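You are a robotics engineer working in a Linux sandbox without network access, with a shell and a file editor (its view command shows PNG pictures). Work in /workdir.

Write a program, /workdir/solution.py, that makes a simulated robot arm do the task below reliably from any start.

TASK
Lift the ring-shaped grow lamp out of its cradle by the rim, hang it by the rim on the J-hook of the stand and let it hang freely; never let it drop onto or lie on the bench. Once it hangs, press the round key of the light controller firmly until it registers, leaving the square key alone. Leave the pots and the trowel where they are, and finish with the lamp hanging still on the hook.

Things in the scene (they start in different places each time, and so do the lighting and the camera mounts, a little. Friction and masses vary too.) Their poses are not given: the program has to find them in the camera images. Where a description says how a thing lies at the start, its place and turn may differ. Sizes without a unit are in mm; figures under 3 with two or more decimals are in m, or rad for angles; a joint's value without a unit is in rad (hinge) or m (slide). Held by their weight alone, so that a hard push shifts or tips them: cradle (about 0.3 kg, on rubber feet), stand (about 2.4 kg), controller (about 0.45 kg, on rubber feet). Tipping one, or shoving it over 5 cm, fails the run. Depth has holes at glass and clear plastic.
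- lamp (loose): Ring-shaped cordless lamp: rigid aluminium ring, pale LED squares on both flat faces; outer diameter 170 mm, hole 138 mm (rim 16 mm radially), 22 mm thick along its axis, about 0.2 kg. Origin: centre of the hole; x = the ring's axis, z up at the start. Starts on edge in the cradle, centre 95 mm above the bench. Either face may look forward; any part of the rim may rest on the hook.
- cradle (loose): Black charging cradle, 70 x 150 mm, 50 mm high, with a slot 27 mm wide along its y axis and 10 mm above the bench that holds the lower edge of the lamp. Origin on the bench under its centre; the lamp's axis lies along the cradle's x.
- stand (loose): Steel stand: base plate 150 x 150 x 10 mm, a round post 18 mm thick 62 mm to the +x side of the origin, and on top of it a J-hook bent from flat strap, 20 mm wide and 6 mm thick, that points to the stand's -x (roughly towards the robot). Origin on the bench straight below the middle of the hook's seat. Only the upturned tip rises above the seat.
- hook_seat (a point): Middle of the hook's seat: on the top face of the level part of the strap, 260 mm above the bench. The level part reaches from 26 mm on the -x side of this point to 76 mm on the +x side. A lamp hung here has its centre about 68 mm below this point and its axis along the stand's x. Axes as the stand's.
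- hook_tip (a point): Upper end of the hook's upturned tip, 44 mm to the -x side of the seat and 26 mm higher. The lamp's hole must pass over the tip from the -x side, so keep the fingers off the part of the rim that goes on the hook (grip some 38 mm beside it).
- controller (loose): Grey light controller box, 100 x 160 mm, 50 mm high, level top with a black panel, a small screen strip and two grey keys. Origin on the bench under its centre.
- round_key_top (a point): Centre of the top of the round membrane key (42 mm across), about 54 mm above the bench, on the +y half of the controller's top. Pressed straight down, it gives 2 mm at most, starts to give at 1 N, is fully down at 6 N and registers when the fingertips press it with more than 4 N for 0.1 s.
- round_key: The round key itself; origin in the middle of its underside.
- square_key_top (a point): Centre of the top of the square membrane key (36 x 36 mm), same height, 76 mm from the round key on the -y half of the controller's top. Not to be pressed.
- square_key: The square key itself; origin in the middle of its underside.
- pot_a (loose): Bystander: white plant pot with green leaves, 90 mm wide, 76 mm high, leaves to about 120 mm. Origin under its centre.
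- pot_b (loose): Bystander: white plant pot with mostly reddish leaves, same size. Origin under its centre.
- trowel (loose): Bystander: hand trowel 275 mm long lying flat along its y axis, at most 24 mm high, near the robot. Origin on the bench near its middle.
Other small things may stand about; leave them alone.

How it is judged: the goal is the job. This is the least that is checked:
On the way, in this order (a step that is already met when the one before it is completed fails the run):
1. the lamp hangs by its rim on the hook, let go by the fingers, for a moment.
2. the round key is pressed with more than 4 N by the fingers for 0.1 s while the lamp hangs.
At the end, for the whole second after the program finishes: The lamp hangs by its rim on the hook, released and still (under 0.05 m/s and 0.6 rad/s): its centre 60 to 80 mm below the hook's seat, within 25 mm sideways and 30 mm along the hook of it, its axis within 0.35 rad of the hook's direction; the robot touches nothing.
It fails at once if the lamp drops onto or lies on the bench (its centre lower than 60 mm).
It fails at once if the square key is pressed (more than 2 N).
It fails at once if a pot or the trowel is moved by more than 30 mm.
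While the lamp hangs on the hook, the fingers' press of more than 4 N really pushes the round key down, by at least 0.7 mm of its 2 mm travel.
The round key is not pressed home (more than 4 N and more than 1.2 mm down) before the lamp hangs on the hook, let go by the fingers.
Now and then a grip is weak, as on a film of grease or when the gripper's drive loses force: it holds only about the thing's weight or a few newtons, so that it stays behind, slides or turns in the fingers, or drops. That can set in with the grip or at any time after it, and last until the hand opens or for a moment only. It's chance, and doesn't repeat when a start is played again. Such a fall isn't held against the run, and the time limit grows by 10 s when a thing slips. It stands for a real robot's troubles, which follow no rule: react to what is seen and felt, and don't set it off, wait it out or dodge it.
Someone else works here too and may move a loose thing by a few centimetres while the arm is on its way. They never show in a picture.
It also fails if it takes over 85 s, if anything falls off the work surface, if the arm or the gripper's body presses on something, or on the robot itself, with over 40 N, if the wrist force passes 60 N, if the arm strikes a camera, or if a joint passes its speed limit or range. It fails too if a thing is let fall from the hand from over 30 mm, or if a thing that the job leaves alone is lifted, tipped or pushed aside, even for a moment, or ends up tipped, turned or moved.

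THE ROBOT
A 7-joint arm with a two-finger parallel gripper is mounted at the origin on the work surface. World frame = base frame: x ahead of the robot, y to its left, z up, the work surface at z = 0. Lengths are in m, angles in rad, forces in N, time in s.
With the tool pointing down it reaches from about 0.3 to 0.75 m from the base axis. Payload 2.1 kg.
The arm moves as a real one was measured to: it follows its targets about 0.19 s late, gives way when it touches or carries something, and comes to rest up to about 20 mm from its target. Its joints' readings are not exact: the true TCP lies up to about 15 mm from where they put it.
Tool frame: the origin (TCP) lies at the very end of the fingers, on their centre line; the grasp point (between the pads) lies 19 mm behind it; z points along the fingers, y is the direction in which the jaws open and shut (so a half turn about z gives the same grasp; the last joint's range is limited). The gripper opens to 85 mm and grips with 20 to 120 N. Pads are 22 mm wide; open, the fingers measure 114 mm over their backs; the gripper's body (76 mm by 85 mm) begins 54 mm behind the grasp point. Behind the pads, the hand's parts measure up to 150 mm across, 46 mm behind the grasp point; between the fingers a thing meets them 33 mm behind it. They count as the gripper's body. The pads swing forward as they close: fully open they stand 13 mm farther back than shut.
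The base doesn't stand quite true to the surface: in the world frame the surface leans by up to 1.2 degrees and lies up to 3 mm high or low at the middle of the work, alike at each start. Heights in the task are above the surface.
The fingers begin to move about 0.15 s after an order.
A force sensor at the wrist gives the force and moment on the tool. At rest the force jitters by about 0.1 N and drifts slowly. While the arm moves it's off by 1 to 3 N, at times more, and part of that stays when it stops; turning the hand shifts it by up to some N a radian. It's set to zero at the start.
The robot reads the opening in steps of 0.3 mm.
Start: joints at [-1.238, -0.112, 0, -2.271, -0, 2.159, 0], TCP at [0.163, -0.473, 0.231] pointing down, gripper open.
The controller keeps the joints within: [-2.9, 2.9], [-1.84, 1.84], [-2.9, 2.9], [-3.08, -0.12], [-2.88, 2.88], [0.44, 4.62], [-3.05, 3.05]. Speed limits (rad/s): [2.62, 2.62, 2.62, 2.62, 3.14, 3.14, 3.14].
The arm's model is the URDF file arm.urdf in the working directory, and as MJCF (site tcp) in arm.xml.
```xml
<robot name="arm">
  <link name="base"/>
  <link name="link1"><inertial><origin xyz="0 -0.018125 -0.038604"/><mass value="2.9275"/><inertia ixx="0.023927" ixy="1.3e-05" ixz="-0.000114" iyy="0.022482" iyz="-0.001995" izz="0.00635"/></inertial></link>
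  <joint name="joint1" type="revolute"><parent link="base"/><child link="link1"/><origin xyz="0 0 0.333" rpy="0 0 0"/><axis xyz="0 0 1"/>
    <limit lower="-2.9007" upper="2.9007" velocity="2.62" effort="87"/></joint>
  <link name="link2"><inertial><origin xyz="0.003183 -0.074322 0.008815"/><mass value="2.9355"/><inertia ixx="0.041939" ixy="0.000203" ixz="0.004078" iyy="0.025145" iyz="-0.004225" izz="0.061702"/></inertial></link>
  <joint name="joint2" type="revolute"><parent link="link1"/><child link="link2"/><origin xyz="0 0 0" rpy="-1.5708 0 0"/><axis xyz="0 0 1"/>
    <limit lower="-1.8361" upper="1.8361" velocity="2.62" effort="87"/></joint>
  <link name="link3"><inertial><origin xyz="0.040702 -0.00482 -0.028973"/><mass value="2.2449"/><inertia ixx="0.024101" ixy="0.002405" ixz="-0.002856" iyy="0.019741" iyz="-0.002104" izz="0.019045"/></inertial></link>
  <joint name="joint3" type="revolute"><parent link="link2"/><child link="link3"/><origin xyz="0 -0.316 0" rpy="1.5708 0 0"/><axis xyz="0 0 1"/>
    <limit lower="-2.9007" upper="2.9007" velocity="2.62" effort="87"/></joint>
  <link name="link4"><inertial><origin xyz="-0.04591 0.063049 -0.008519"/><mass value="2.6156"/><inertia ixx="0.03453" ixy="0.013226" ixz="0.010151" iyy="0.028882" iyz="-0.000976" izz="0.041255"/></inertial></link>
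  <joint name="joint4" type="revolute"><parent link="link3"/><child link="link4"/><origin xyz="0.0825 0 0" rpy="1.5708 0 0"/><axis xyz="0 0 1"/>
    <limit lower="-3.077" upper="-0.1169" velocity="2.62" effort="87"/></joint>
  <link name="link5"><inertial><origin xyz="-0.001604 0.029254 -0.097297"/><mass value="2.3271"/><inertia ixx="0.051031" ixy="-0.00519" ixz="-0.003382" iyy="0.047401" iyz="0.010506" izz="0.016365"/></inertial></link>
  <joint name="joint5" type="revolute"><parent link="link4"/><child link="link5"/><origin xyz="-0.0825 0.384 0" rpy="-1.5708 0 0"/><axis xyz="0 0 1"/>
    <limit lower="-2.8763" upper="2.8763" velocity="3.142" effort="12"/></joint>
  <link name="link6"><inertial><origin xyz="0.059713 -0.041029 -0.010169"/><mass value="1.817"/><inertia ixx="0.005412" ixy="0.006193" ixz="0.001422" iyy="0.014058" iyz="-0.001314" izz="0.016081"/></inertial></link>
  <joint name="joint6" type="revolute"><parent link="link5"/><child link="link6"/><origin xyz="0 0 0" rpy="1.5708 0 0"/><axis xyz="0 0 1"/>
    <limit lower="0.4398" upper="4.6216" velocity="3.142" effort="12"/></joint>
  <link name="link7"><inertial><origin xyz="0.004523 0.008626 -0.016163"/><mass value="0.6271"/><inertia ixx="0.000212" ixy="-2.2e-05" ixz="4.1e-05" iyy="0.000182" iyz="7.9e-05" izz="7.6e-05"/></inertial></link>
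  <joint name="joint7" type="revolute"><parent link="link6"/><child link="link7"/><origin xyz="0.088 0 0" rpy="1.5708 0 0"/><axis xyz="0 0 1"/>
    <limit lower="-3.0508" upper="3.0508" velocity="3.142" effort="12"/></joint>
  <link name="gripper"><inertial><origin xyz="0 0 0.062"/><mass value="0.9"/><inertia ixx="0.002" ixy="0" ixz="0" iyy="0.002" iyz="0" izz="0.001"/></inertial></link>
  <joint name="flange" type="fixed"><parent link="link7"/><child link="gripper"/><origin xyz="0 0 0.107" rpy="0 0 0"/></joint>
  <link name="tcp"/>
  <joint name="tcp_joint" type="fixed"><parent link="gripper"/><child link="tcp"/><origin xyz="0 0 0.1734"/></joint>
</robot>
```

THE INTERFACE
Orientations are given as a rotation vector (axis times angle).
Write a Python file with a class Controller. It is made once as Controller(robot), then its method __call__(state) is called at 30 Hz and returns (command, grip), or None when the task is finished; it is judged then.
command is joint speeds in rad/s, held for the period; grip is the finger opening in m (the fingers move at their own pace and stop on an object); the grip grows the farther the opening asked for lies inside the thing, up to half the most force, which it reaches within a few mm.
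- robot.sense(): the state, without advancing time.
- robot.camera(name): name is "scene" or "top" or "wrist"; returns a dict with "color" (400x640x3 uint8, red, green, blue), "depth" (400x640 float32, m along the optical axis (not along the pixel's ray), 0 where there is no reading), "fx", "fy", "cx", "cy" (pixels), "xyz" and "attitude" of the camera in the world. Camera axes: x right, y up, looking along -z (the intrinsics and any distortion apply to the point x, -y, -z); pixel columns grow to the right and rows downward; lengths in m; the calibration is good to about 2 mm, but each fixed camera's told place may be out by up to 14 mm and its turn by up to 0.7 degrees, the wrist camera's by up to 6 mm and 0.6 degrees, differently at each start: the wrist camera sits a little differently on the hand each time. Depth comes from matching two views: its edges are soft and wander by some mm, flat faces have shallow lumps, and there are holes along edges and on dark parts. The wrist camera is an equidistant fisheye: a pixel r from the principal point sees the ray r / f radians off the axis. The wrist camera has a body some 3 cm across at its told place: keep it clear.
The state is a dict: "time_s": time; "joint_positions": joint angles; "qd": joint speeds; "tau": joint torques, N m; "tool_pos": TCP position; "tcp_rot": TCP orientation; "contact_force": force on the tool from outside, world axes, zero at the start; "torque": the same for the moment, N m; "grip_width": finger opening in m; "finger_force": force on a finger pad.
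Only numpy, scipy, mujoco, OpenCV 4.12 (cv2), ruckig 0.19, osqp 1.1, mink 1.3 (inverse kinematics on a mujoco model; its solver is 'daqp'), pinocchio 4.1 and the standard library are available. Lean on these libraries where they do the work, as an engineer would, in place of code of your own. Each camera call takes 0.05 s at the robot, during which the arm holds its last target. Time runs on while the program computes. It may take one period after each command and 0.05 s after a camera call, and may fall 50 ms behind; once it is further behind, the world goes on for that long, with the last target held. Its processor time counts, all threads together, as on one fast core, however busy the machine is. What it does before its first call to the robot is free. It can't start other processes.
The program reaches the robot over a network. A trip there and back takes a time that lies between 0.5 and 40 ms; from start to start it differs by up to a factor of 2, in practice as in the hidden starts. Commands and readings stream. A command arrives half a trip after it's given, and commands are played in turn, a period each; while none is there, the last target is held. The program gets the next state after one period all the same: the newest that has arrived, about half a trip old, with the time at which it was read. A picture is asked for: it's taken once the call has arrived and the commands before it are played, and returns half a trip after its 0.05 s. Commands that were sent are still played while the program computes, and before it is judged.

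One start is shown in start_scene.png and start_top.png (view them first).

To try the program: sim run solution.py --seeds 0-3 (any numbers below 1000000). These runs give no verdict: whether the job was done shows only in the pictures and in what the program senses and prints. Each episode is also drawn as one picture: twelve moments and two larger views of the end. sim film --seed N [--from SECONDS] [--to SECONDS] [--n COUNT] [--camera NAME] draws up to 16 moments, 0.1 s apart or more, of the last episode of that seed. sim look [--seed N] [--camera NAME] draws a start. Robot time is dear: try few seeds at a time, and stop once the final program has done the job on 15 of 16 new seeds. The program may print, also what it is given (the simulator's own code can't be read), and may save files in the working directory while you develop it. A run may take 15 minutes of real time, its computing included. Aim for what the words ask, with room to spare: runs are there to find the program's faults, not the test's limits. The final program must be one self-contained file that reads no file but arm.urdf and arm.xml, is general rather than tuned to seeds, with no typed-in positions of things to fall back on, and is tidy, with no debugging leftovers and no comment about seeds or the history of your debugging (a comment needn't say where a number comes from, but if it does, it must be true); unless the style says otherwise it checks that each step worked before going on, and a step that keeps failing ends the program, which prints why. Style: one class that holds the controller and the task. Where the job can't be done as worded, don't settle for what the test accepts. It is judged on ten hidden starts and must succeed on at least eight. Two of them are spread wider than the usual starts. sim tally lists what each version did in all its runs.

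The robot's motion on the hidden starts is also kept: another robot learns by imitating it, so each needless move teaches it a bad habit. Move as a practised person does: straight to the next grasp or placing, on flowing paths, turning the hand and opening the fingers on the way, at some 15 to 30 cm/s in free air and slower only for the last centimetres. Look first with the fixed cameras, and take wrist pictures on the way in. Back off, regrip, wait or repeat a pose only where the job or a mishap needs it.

View /workdir/start_scene.png

View /workdir/start_top.png

```bash
cd /workdir; ls -la; cat arm.xml; sim --help; nproc; python -V
```

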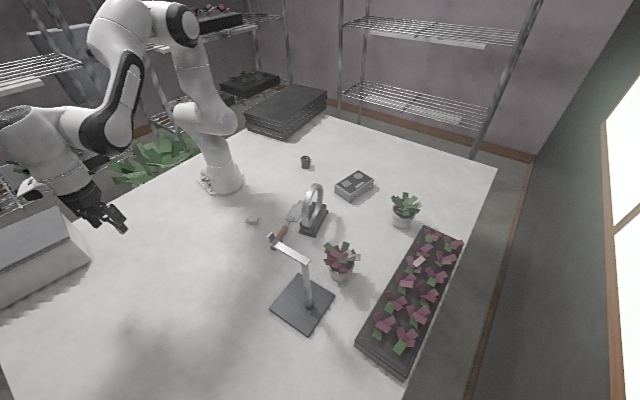

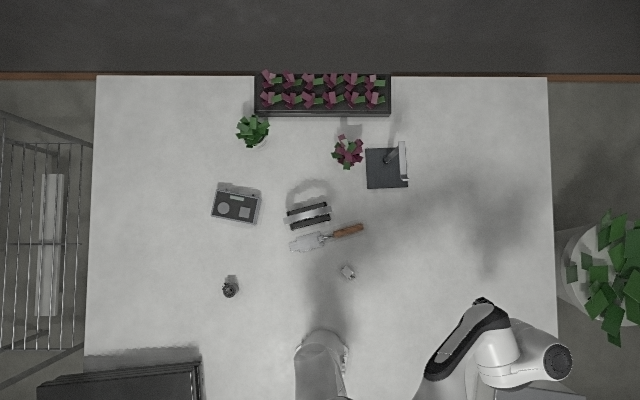

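```text
total 668
drwxr-xr-x  3 agent agent   4096 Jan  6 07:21 .
drwxr-xr-x 23 root  root    4096 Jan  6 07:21 ..
-rw-r--r--  1 agent agent   3548 Jan  1  1970 arm.urdf
-rw-r--r--  1 agent agent   2521 Jan  1  1970 arm.xml
drwxr-xr-x  2 agent agent   4096 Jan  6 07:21 pics
-rw-r--r--  1 agent agent 343049 Jan  1  1970 start_scene.png
-rw-r--r--  1 agent agent 315615 Jan  1  1970 start_top.png
<mujoco model="arm">
  <compiler angle="radian" eulerseq="XYZ"/>
  <worldbody>
    <body name="link1" pos="0 0 0.333" euler="0 0 0">
      <joint name="joint1" axis="0 0 1" range="-2.9007 2.9007" armature="0.187"/>
      <inertial pos="0 -0.018125 -0.038604" mass="2.9275" fullinertia="0.023927 0.022482 0.00635 1.3e-05 -0.000114 -0.001995"/>
      <body name="link2" pos="0 0 0" euler="-1.5708 0 0">
        <joint name="joint2" axis="0 0 1" range="-1.8361 1.8361" armature="0.0886"/>
        <inertial pos="0.003183 -0.074322 0.008815" mass="2.9355" fullinertia="0.041939 0.025145 0.061702 0.000203 0.004078 -0.004225"/>
        <body name="link3" pos="0 -0.316 0" euler="1.5708 0 0">
          <joint name="joint3" axis="0 0 1" range="-2.9007 2.9007" armature="0.0942"/>
          <inertial pos="0.040702 -0.00482 -0.028973" mass="2.2449" fullinertia="0.024101 0.019741 0.019045 0.002405 -0.002856 -0.002104"/>
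          <body name="link4" pos="0.0825 0 0" euler="1.5708 0 0">
            <joint name="joint4" axis="0 0 1" range="-3.077 -0.1169" armature="0.119"/>
            <inertial pos="-0.04591 0.063049 -0.008519" mass="2.6156" fullinertia="0.03453 0.028882 0.041255 0.013226 0.010151 -0.000976"/>
            <body name="link5" pos="-0.0825 0.384 0" euler="-1.5708 0 0">
              <joint name="joint5" axis="0 0 1" range="-2.8763 2.8763" armature="0.0706"/>
              <inertial pos="-0.001604 0.029254 -0.097297" mass="2.3271" fullinertia="0.051031 0.047401 0.016365 -0.00519 -0.003382 0.010506"/>
              <body name="link6" pos="0 0 0" euler="1.5708 0 0">
                <joint name="joint6" axis="0 0 1" range="0.4398 4.6216" armature="0.0382"/>
                <inertial pos="0.059713 -0.041029 -0.010169" mass="1.817" fullinertia="0.005412 0.014058 0.016081 0.006193 0.001422 -0.001314"/>
                <body name="link7" pos="0.088 0 0" euler="1.5708 0 0">
                  <joint name="joint7" axis="0 0 1" range="-3.0508 3.0508" armature="0.0348"/>
                  <inertial pos="0.004523 0.008626 -0.016163" mass="0.6271" fullinertia="0.000212 0.000182 7.6e-05 -2.2e-05 4.1e-05 7.9e-05"/>
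                  <body name="gripper" pos="0 0 0.107" euler="0 0 0">
                    <inertial pos="0 0 0.062" mass="0.9" diaginertia="0.002 0.002 0.001"/>
                    <site name="tcp" pos="0 0 0.1734"/>
                  </body>
                </body>
              </body>
            </body>
          </body>
        </body>
      </body>
    </body>
  </worldbody>
</mujoco>usage: sim [-h] {run,look,film,tally} ...

positional arguments:
  {run,look,film,tally}

options:
  -h, --help            show this help message and exit
4
Python 3.13.15
```

```bash
cd /workdir; for c in run look film tally; do sim $c --help; done; ls pics; sim tally
```

```text
usage: sim run [-h] [--seeds SEEDS] [--film] program

positional arguments:
  program

options:
  -h, --help     show this help message and exit
  --seeds SEEDS
  --film
usage: sim look [-h] [--seed SEED] [--camera CAMERA]

options:
  -h, --help       show this help message and exit
  --seed SEED
  --camera CAMERA
usage: sim film [-h] [--seed SEED] [--from START] [--to STOP] [--n N]
                [--camera CAMERA]

options:
  -h, --help       show this help message and exit
  --seed SEED
  --from START
  --to STOP
  --n N
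  --camera CAMERA
usage: sim tally [-h] [program]

positional arguments:
  program

options:
  -h, --help  show this help message and exit
no runs yet
```

```bash
cd /workdir; mkdir -p dev data; cat > dev/cap.py <<'E'
import numpy as np, pickle, os, time
class Controller:
    def __init__(s, robot):
        s.r=robot
    def __call__(s, st):
        d={n:[s.r.camera(n) for _ in range(2)] for n in ('scene','top','wrist')}
        d['state']=st
        k=len([f for f in os.listdir('data') if f.startswith('cap')])
        pickle.dump(d,open('data/cap%d.pkl'%k,'wb'))
        print(k, st, os.getcwd())
        for n in ('scene','top','wrist'):
            print(n,{k:v for k,v in d[n][0].items() if k not in('color','depth')})
        return None
E
time sim run dev/cap.py --seeds 0-1; ls data pics
```

```text
seed 0: ran (1.73 s)
  peaks (forces smoothed over 0.04 s; joint_speed as a share of its limit): {'wrist_N': 0.06, 'joint_speed': 0.0}
  printed:
    0 {'time_s': 0.0, 'joint_positions': array([-1.23798881e+00, -1.08770356e-01,  3.85082023e-05, -2.27163217e+00,
           -2.67224903e-08,  2.15899860e+00,  2.37916691e-06]), 'qd': array([-0.00092321, -0.0002245 , -0.00061174,  0.0002097 ,  0.00033263,
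            0.00155998, -0.00028318]), 'tau': array([ -0.19542179, -27.07055643,  -0.3276753 ,  23.27249281,
             0.66470644,   2.50241661,   0.08831376]), 'tool_pos': array([ 0.16313962, -0.47190184,  0.22950697]), 'tcp_rot': array([-2.55691563,  1.82145699,  0.0049428 ]), 'contact_force': array([0., 0., 0.]), 'torque': array([-0.00186936, -0.00120917, -0.00281181]), 'finger_force': 0.0, 'grip_width': 0.085428} /workdir
    scene {'fx': 267.64076006236587, 'fy': 267.64076006236587, 'cx': 323.01015216511723, 'cy': 194.45925031378096, 'xyz': array([ 0.94924395, -0.50361016,  0.83072174]), 'attitude': array([0.77301391, 0.26418615, 0.65015859])}
    top {'fx': 367.16198024464484, 'fy': 367.16198024464484, 'cx': 318.62957916992553, 'cy': 199.5523338170804, 'xyz': array([4.55187017e-01, 9.57038355e-04, 1.31683380e+00]), 'attitude': array([ 0.06958339, -0.0577427 , -1.58319681])}
    wrist {'fx': 309.70691628693146, 'fy': 309.70691628693146, 'cx': 317.68461106699664, 'cy': 196.47001414723522, 'xyz': array([ 0.14455859, -0.40343223,  0.3726753 ]), 'attitude': array([-0.27715145, -0.04652886,  0.32974659])}
seed 1: ran (1.74 s)
  peaks (forces smoothed over 0.04 s; joint_speed as a share of its limit): {'wrist_N': 0.06, 'joint_speed': 0.0}
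  printed:
    1 {'time_s': 0.0, 'joint_positions': array([-1.23798725e+00, -1.08768928e-01,  3.63351954e-05, -2.27163372e+00,
            4.13441458e-07,  2.15900272e+00, -7.00670394e-07]), 'qd': array([-8.11424001e-04,  5.93949334e-05,  8.46694290e-04,  8.71009527e-04,
            4.28581787e-04,  9.79738045e-04, -6.41801742e-05]), 'tau': array([ -0.19390767, -27.05928997,  -0.32225911,  23.28590426,
             0.67474245,   2.50674372,   0.08813735]), 'tool_pos': array([ 0.16313954, -0.47190223,  0.22950591]), 'tcp_rot': array([-2.5569178 ,  1.82145424,  0.00494079]), 'contact_force': array([0., 0., 0.]), 'torque': array([ 0.00277472, -0.00634844,  0.00187825]), 'finger_force': 0.0, 'grip_width': 0.085428} /workdir
    scene {'fx': 267.64076006236587, 'fy': 267.64076006236587, 'cx': 323.01015216511723, 'cy': 194.45925031378096, 'xyz': array([ 0.95566004, -0.52225024,  0.78452903]), 'attitude': array([0.81666692, 0.26415577, 0.63546004])}
    top {'fx': 367.16198024464484, 'fy': 367.16198024464484, 'cx': 318.62957916992553, 'cy': 199.5523338170804, 'xyz': array([0.42773514, 0.01440996, 1.33157317]), 'attitude': array([ 0.08482117, -0.05899355, -1.59014833])}
    wrist {'fx': 309.70691628693146, 'fy': 309.70691628693146, 'cx': 317.68461106699664, 'cy': 196.47001414723522, 'xyz': array([ 0.14456031, -0.40343173,  0.37267869]), 'attitude': array([-0.27715142, -0.04652876,  0.32974659])}
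2 run
data:
cap0.pkl
cap1.pkl

pics:

real	0m8.411s
user	0m0.043s
sys	0m0.000s
```

```bash
cd /workdir; sim run dev/cap.py --seeds 2-11 | grep -E "^seed"; cat > dev/view.py <<'E'
import pickle,sys,cv2,numpy as np
from scipy.spatial.transform import Rotation as R
def cloud(c):
    h,w=c['depth'].shape
    u,v=np.meshgrid(np.arange(w),np.arange(h))
    x=(u-c['cx'])/c['fx'];y=(v-c['cy'])/c['fy']
    d=c['depth']
    p=np.stack([x*d,-y*d,-d],-1)
    return p@R.from_rotvec(c['attitude']).as_matrix().T+c['xyz']
if __name__=='__main__':
    rows=[]
    for k in range(12):
        d=pickle.load(open(f'data/cap{k}.pkl','rb'))
        rows.append(d['top'][0]['color'][40:340,130:510])
    im=np.vstack([np.hstack(rows[i:i+4]) for i in (0,4,8)])
    cv2.imwrite('dev/o.png',im[...,::-1])
    d=pickle.load(open(f'data/cap0.pkl','rb'))
    out=[]
    for n in ('top','scene'):
        c=d[n][0];P=cloud(c)
        z=cv2.applyColorMap(np.clip((P[...,2]+.02)/.3*255,0,255).astype(np.uint8),cv2.COLORMAP_TURBO);z[c['depth']==0]=0
        sl=np.s_[90:290,180:460] if n=='top' else np.s_[140:340,200:480]
        out.append(np.hstack([cv2.resize(a[sl],None,fx=3,fy=3,interpolation=0) for a in (c['color'][...,::-1],z)]))
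    cv2.imwrite('dev/o2.png',np.vstack(out))
    c=d['wrist'][0]
    z=cv2.applyColorMap(np.clip(c['depth']/.6*255,0,255).astype(np.uint8),cv2.COLORMAP_TURBO);z[c['depth']==0]=0
    cv2.imwrite('dev/o3.png',np.hstack([c['color'][...,::-1],z]))
E
python dev/view.py
```

View /workdir/dev/o.png

View /workdir/dev/o2.png

View /workdir/dev/o3.png

```text
seed 2: ran (1.79 s)
seed 3: ran (1.77 s)
seed 4: ran (1.81 s)
seed 5: ran (1.78 s)
seed 6: ran (1.74 s)
seed 7: ran (1.76 s)
seed 8: ran (1.78 s)
seed 9: ran (1.72 s)
seed 10: ran (1.81 s)
seed 11: ran (1.72 s)
```

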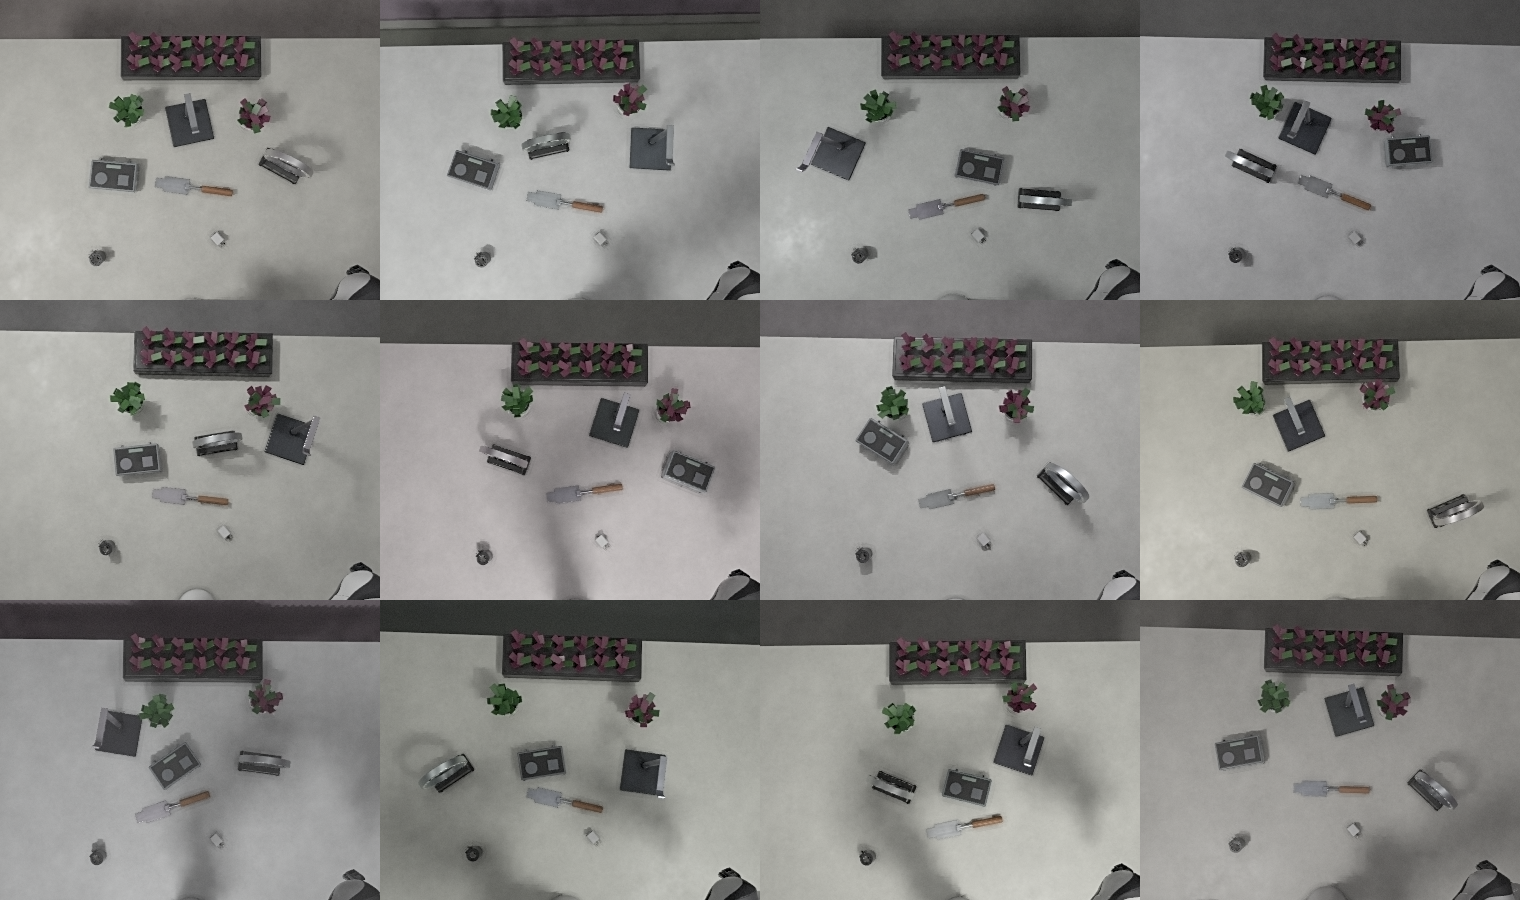

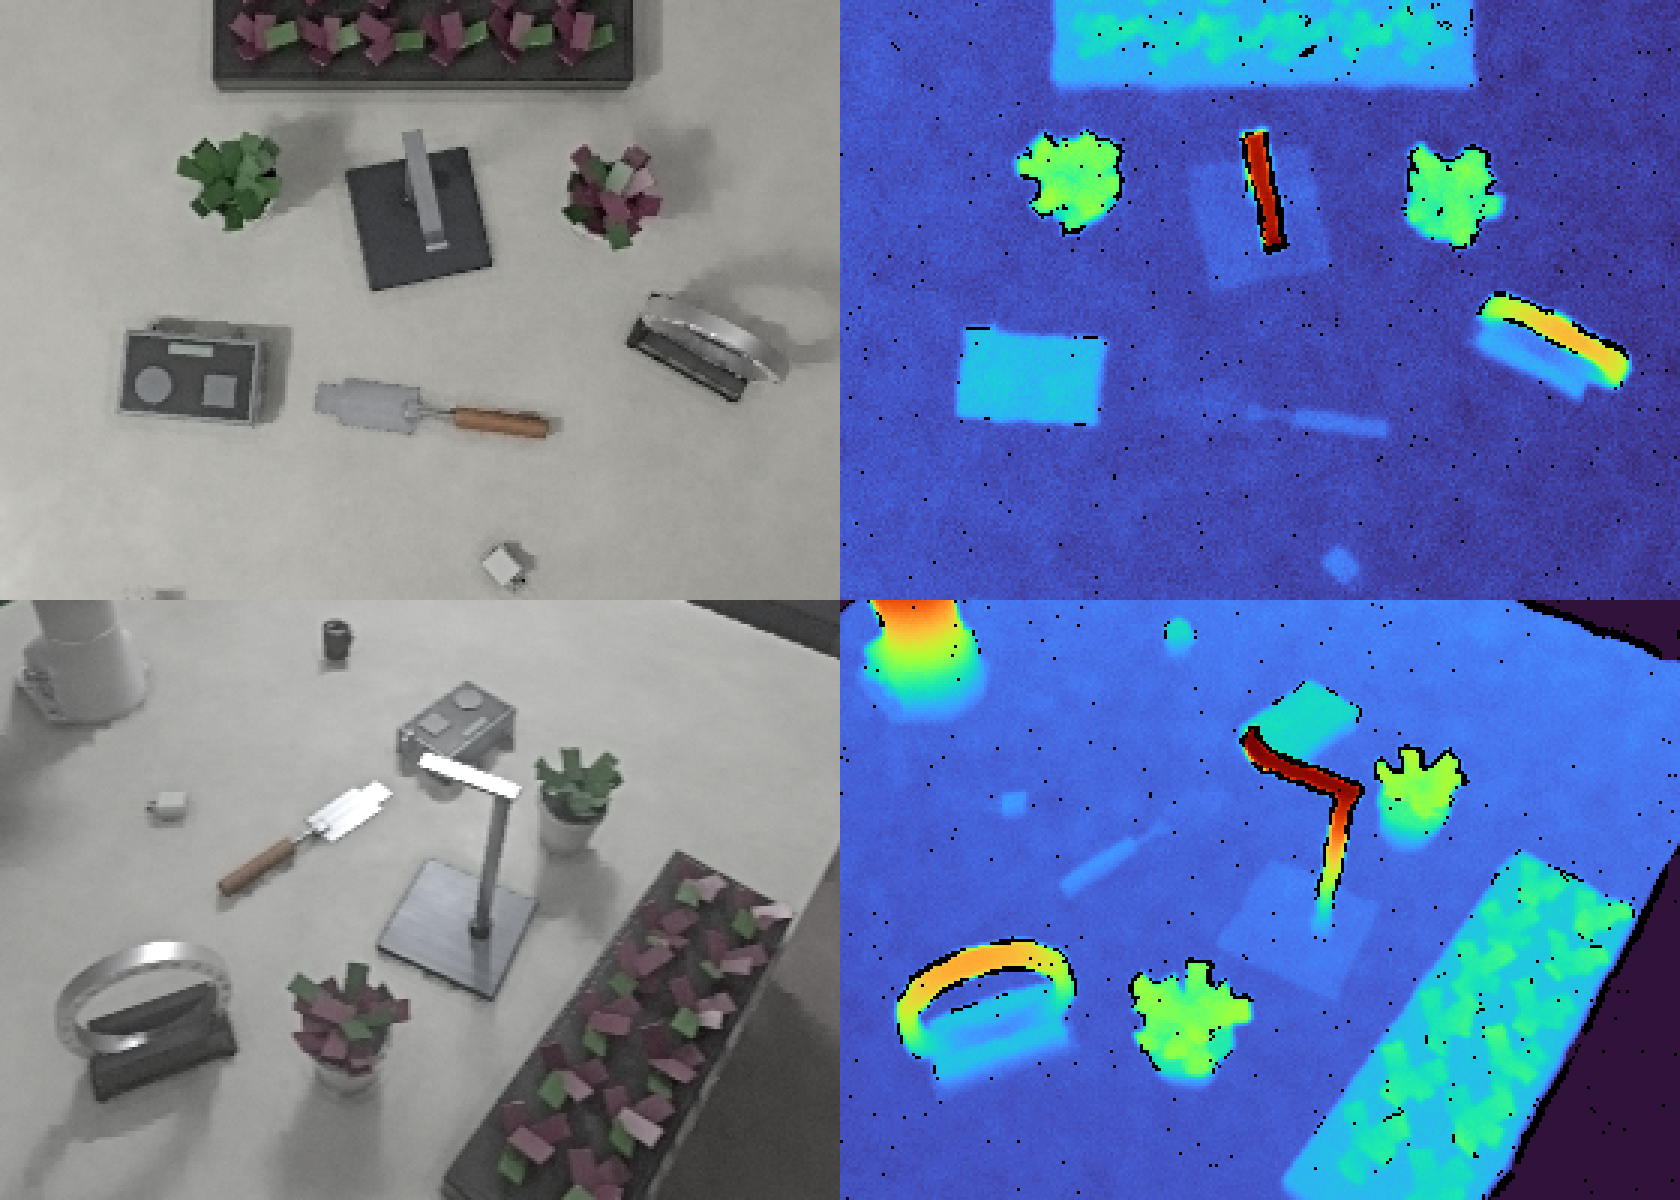

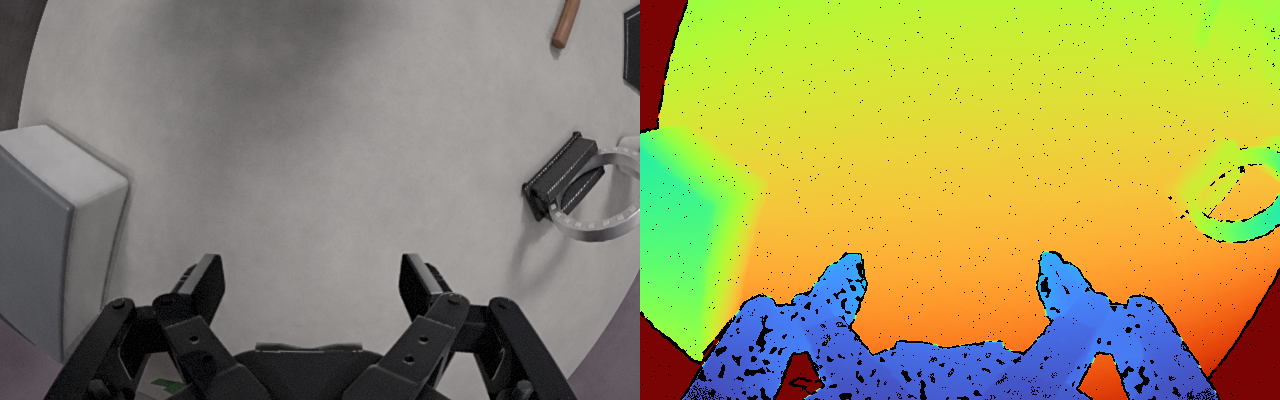

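```bash
cd /workdir; cat > dev/v2.py <<'E'
import pickle,sys,cv2,numpy as np
from scipy.spatial.transform import Rotation as R
np.set_printoptions(precision=4,suppress=True,linewidth=150)
from view import cloud
rows=[]
for k in range(12):
    d=pickle.load(open(f'data/cap{k}.pkl','rb'))
    c=d['wrist'][0];st=d['state']
    Rt=R.from_rotvec(st['tcp_rot']).as_matrix();Rc=R.from_rotvec(c['attitude']).as_matrix()
    if k==0: print(Rt.T@(c['xyz']-st['tool_pos']),Rt.T@Rc)
    u,v=np.meshgrid(np.arange(640),np.arange(400))
    x=(u-c['cx'])/c['fx'];y=(v-c['cy'])/c['fy'];r=np.hypot(x,y);s=np.tan(r)/r
    D=c['depth'];P=np.stack([x*s*D,-y*s*D,-D],-1)@Rc.T+c['xyz']
    T=(P-st['tool_pos'])@Rt
    m=(D>0)&(T[...,2]>-.05)&(T[...,2]<0.0)&(abs(T[...,0])<.03)&(abs(T[...,1])<.07)&(c['color'].max(-1)<70)
    im=np.full((300,700,3),255,np.uint8)
    for p in T[m]:
        im[int(150+p[0]*4000)%300,int(350+p[1]*4000)]=cv2.applyColorMap(np.uint8([[(p[2]+.05)*5000]]),cv2.COLORMAP_TURBO)[0,0]
    for yy in(-.0427,.0427): cv2.line(im,(int(350+yy*4000),106),(int(350+yy*4000),194),(0,0,0))
    if k<6: rows.append(np.hstack([im,cv2.resize(c['color'][235:335,150:483,::-1]*1,None,fx=3,fy=3)]))
    out=[]
    for n,(Q,dd) in dict(top=(cloud(d['top'][0]),d['top'][0]['depth']),scene=(cloud(d['scene'][0]),d['scene'][0]['depth']),wrist=(P,D)).items():
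        Q=Q[dd>0];Q=Q[(abs(Q[:,2])<.04)&(Q[:,0]>.1)&(Q[:,0]<.75)&(abs(Q[:,1])<.6)]
        A=np.c_[Q[:,0]-.5,Q[:,1],np.ones(len(Q))];w=np.ones(len(Q),bool)
        for t in(.02,.01,.006,.006):
            co=np.linalg.lstsq(A[w],Q[w,2],rcond=None)[0];e=Q[:,2]-A@co;w=abs(e)<t
        out+=[n,co,round(e[w].std(),4)]
    print(k,*out)
cv2.imwrite('dev/o.png',np.vstack(rows))
E
python dev/v2.py
```

View /workdir/dev/o.png

```text
[-0.0713 -0.0048 -0.1429] [[ 0.0009 -0.9601 -0.2798]
 [-1.     -0.0009 -0.0001]
 [-0.0001  0.2798 -0.9601]]
0 top [0.001  0.0112 0.0027] 0.0027 scene [-0.0035  0.0183  0.0154] 0.0019 wrist [-0.0145 -0.0141 -0.0136] 0.0009
1 top [ 0.0007  0.0196 -0.0087] 0.0027 scene [ 0.0063  0.0155 -0.0028] 0.0019 wrist [-0.0086 -0.0129 -0.0104] 0.0009
2 top [ 0.0038  0.0105 -0.0103] 0.0027 scene [-0.0011  0.0047 -0.0001] 0.0019 wrist [-0.0067 -0.0092 -0.0143] 0.0009
3 top [0.0085 0.012  0.0092] 0.0027 scene [ 0.0049  0.0209 -0.003 ] 0.0019 wrist [-0.003  -0.0081 -0.0087] 0.0009
4 top [0.0018 0.0016 0.0044] 0.0027 scene [ 0.007   0.0056 -0.0076] 0.0019 wrist [-0.0105 -0.0139 -0.0122] 0.0009
5 top [ 0.0003  0.0105 -0.015 ] 0.0027 scene [-0.0024  0.0101  0.008 ] 0.0019 wrist [-0.0081 -0.0135 -0.0172] 0.0009
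6 top [ 0.0126  0.0088 -0.0054] 0.0027 scene [-0.0026  0.0134  0.0009] 0.0019 wrist [-0.0035 -0.0151 -0.0105] 0.0009
7 top [ 0.0055  0.0083 -0.0075] 0.0027 scene [0.0075 0.0185 0.0005] 0.0018 wrist [-0.0078 -0.0036 -0.0062] 0.0009
8 top [0.0052 0.0012 0.0015] 0.0027 scene [0.0087 0.011  0.0003] 0.0019 wrist [-0.0094 -0.0136 -0.0082] 0.0009
9 top [0.004  0.0088 0.0036] 0.0027 scene [ 0.0105  0.0012 -0.0155] 0.0019 wrist [-0.0017 -0.0095 -0.0065] 0.0009
10 top [-0.0027  0.0082 -0.0038] 0.0027 scene [-0.0015  0.0068 -0.0053] 0.0019 wrist [ 0.0014 -0.0083 -0.0098] 0.0009
11 top [ 0.0007  0.0185 -0.0036] 0.0027 scene [0.009  0.015  0.0031] 0.0019 wrist [-0.0119 -0.0116 -0.016 ] 0.0009
```

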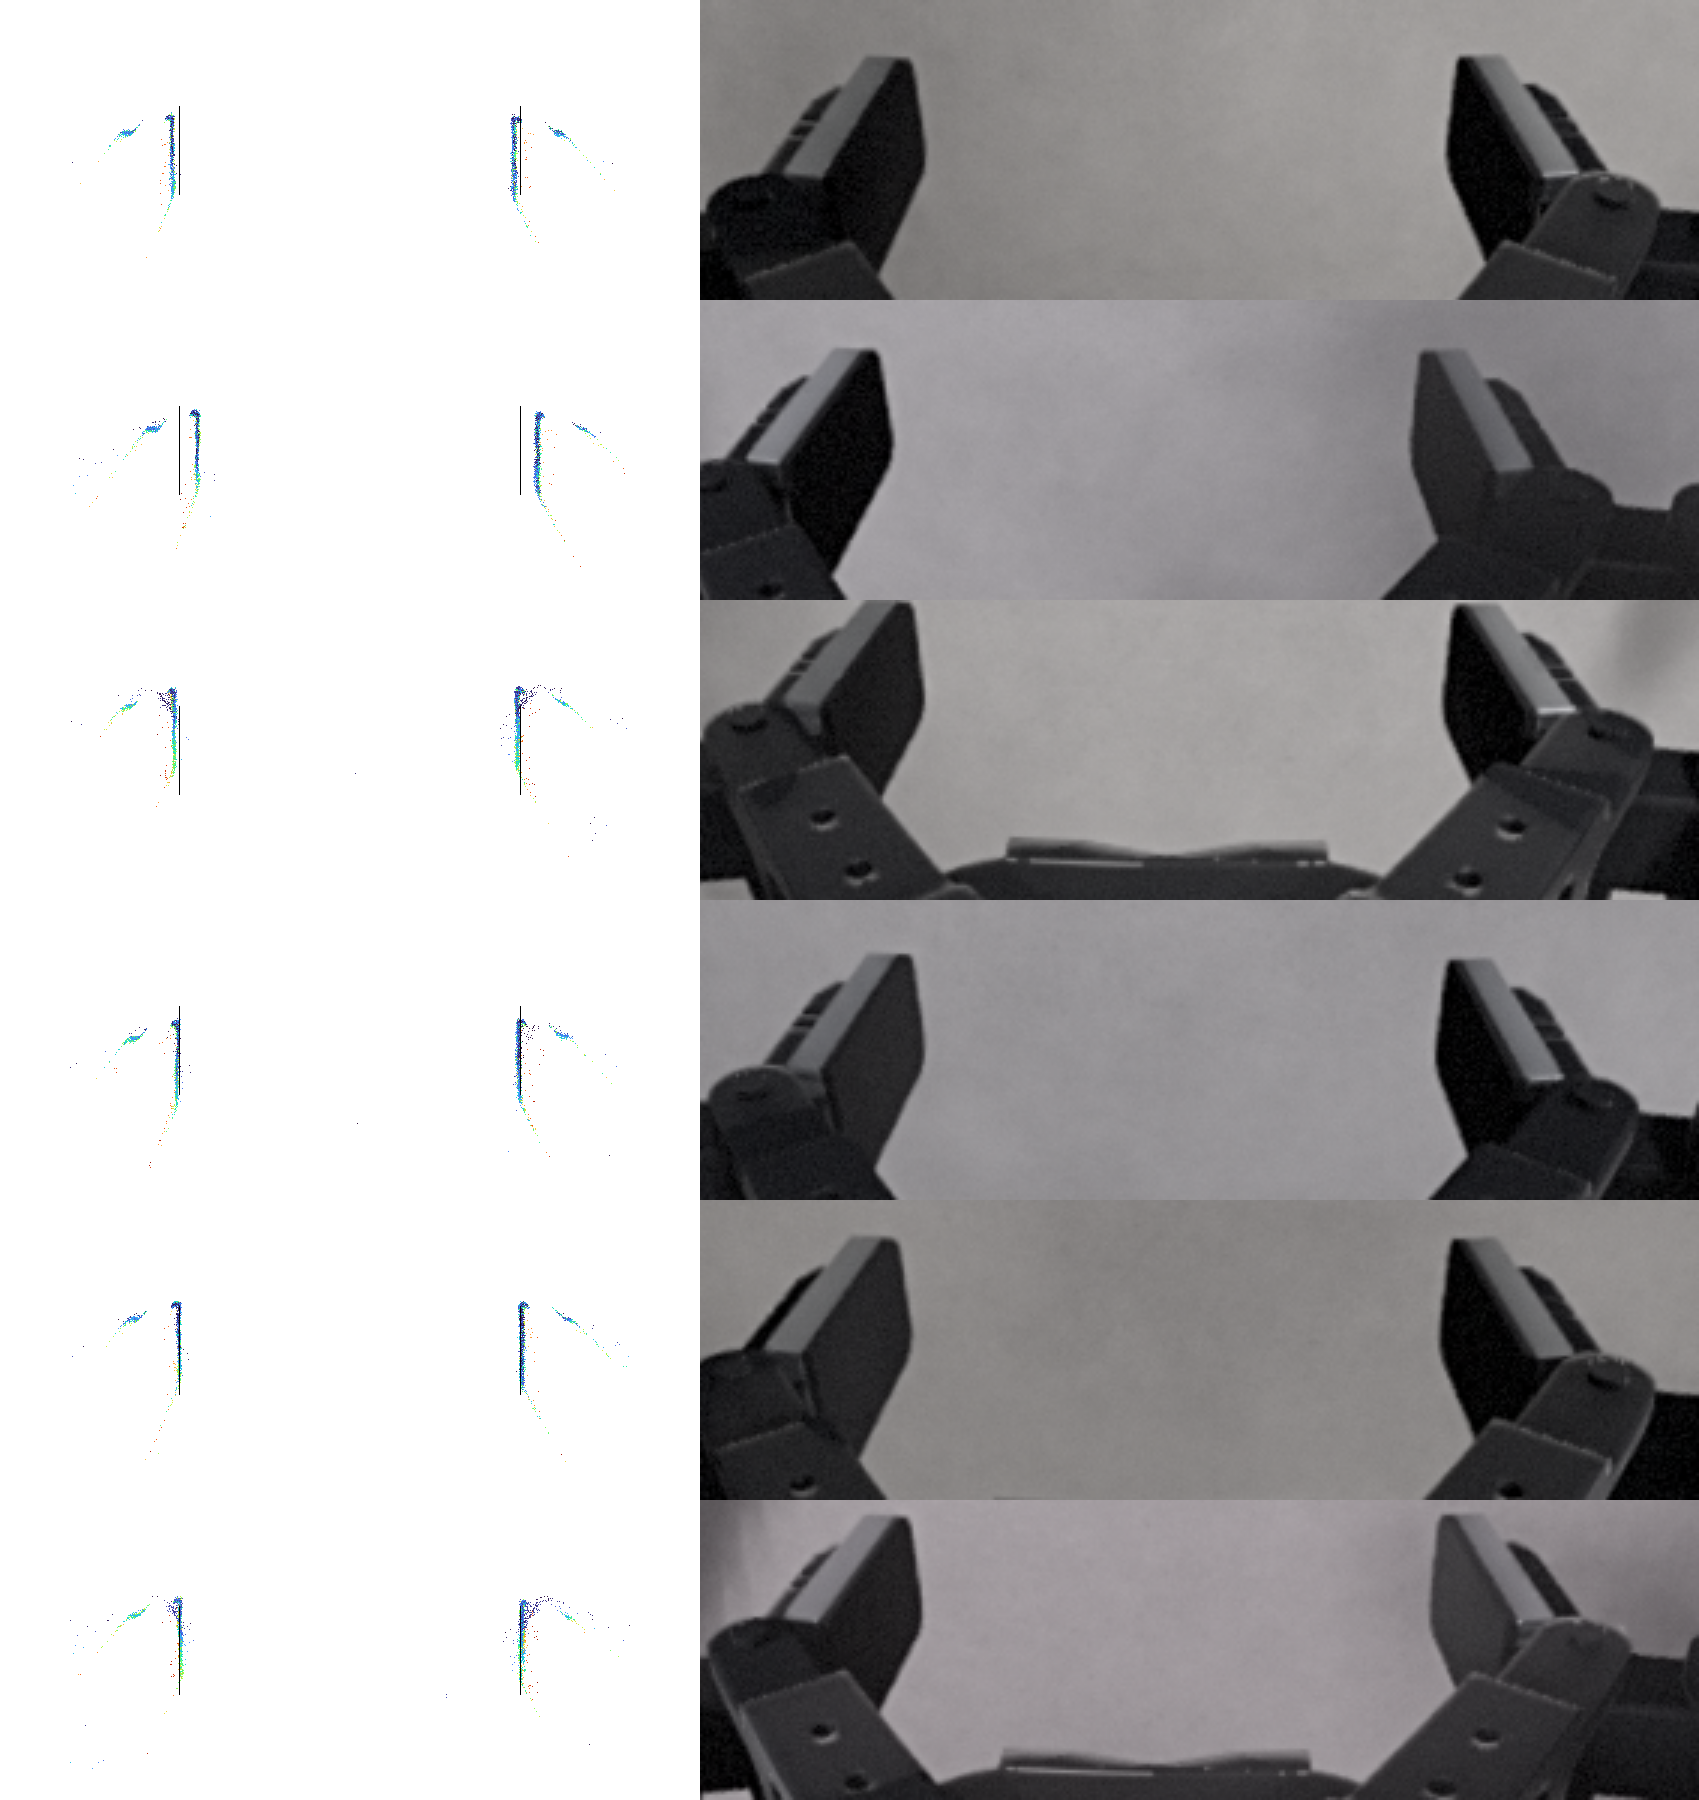

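```bash
cd /workdir; cat > dev/v3.py <<'E'
import pickle,sys,cv2,numpy as np
from view import cloud
from scipy import ndimage
np.set_printoptions(precision=3,suppress=True,linewidth=150)
def level(c):
    P=cloud(c);ok=(c['depth']>0)&(P[...,0]>.2)&(P[...,0]<.85)&(abs(P[...,1])<.6)
    Q=P[ok][::7];A=np.c_[Q[:,:2],np.ones(len(Q))];w=abs(Q[:,2])<.04
    for t in(.02,.01,.006,.006):
        co=np.linalg.lstsq(A[w],Q[w,2],rcond=None)[0];w=abs(Q[:,2]-A@co)<t
    P[...,2]-=P[...,:2]@co[:2]+co[2]
    return P,ok
if __name__=='__main__':
  for k in range(12):
    d=pickle.load(open(f'data/cap{k}.pkl','rb'))
    P,ok=level(d['top'][0])
    print(k)
    for lo,hi in((.235,.31),(.145,.195),(.04,.064)):
        m=ok&(P[...,2]>lo)&(P[...,2]<hi)
        l,n=ndimage.label(m)
        for i in range(1,n+1):
            Q=P[l==i]
            if len(Q)>(40 if lo>.1 else 300):
                r=cv2.minAreaRect(Q[:,:2].astype('f4'))
                print('   ',lo,len(Q),np.array(r[0]),np.array(r[1]),round(r[2]),np.percentile(Q[:,2],[50,95]))
E
python dev/v3.py
```

```text
0
    0.235 163 [ 0.679 -0.   ] [0.113 0.015] 10 [0.257 0.266]
    0.145 264 [ 0.54  -0.318] [0.137 0.026] 58 [0.167 0.182]
    0.04 1245 [0.506 0.274] [0.161 0.1  ] 84 [0.051 0.057]
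1
    0.235 181 [ 0.565 -0.27 ] [0.022 0.113] 86 [0.259 0.268]
    0.145 214 [0.607 0.111] [0.024 0.134] 11 [0.169 0.182]
    0.04 322 [ 0.841 -0.069] [0.018 0.309] 0 [0.044 0.051]
    0.04 1178 [0.518 0.376] [0.161 0.095] 71 [0.051 0.057]
2
    0.235 225 [0.556 0.42 ] [0.027 0.119] 66 [0.258 0.267]
    0.145 229 [ 0.395 -0.31 ] [0.134 0.021] 83 [0.169 0.181]
    0.04 1169 [ 0.513 -0.097] [0.161 0.099] 79 [0.052 0.057]
3
    0.235 190 [0.665 0.106] [0.02  0.113] 67 [0.257 0.265]
    0.145 216 [0.538 0.276] [0.133 0.021] 66 [0.167 0.179]
    0.04 1100 [ 0.602 -0.273] [0.099 0.157] 6 [0.052 0.057]
4
    0.235 196 [ 0.601 -0.332] [0.025 0.113] 73 [0.258 0.266]
    0.145 233 [ 0.598 -0.063] [0.023 0.136] 10 [0.167 0.181]
    0.04 1184 [0.53  0.216] [0.1   0.162] 6 [0.052 0.058]
5
    0.235 171 [ 0.683 -0.129] [0.015 0.12 ] 73 [0.257 0.264]
    0.145 221 [0.558 0.256] [0.132 0.021] 73 [0.17  0.181]
    0.04 1223 [ 0.517 -0.39 ] [0.162 0.103] 69 [0.051 0.057]
6
    0.235 162 [0.69 0.04] [0.115 0.016] 17 [0.258 0.266]
    0.145 251 [ 0.486 -0.358] [0.133 0.026] 43 [0.168 0.181]
    0.04 1169 [0.611 0.274] [0.16  0.098] 59 [0.051 0.057]
7
    0.235 166 [0.69  0.121] [0.124 0.016] 22 [0.259 0.267]
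    0.145 239 [ 0.372 -0.412] [0.025 0.136] 21 [0.169 0.181]
    0.04 1218 [0.489 0.239] [0.162 0.099] 62 [0.052 0.058]
8
    0.235 201 [0.629 0.268] [0.025 0.116] 79 [0.257 0.264]
    0.145 239 [ 0.549 -0.247] [0.139 0.023] 85 [0.167 0.18 ]
    0.04 1158 [0.531 0.055] [0.095 0.157] 35 [0.05  0.056]
9
    0.235 204 [ 0.491 -0.274] [0.023 0.116] 82 [0.257 0.265]
    0.145 237 [0.498 0.414] [0.023 0.132] 36 [0.167 0.179]
    0.04 1202 [0.534 0.092] [0.097 0.164] 8 [0.051 0.056]
10
    0.235 184 [ 0.563 -0.22 ] [0.02  0.117] 71 [0.257 0.265]
    0.145 226 [0.444 0.232] [0.135 0.022] 67 [0.168 0.181]
    0.04 728 [0.839 0.   ] [0.491 0.023] 90 [0.045 0.054]
    0.04 1141 [ 0.443 -0.029] [0.16  0.097] 77 [0.051 0.056]
11
    0.235 198 [ 0.689 -0.072] [0.12 0.02] 16 [0.258 0.266]
    0.145 227 [ 0.428 -0.356] [0.14  0.023] 49 [0.168 0.18 ]
    0.04 1161 [0.543 0.329] [0.097 0.163] 14 [0.051 0.057]
```

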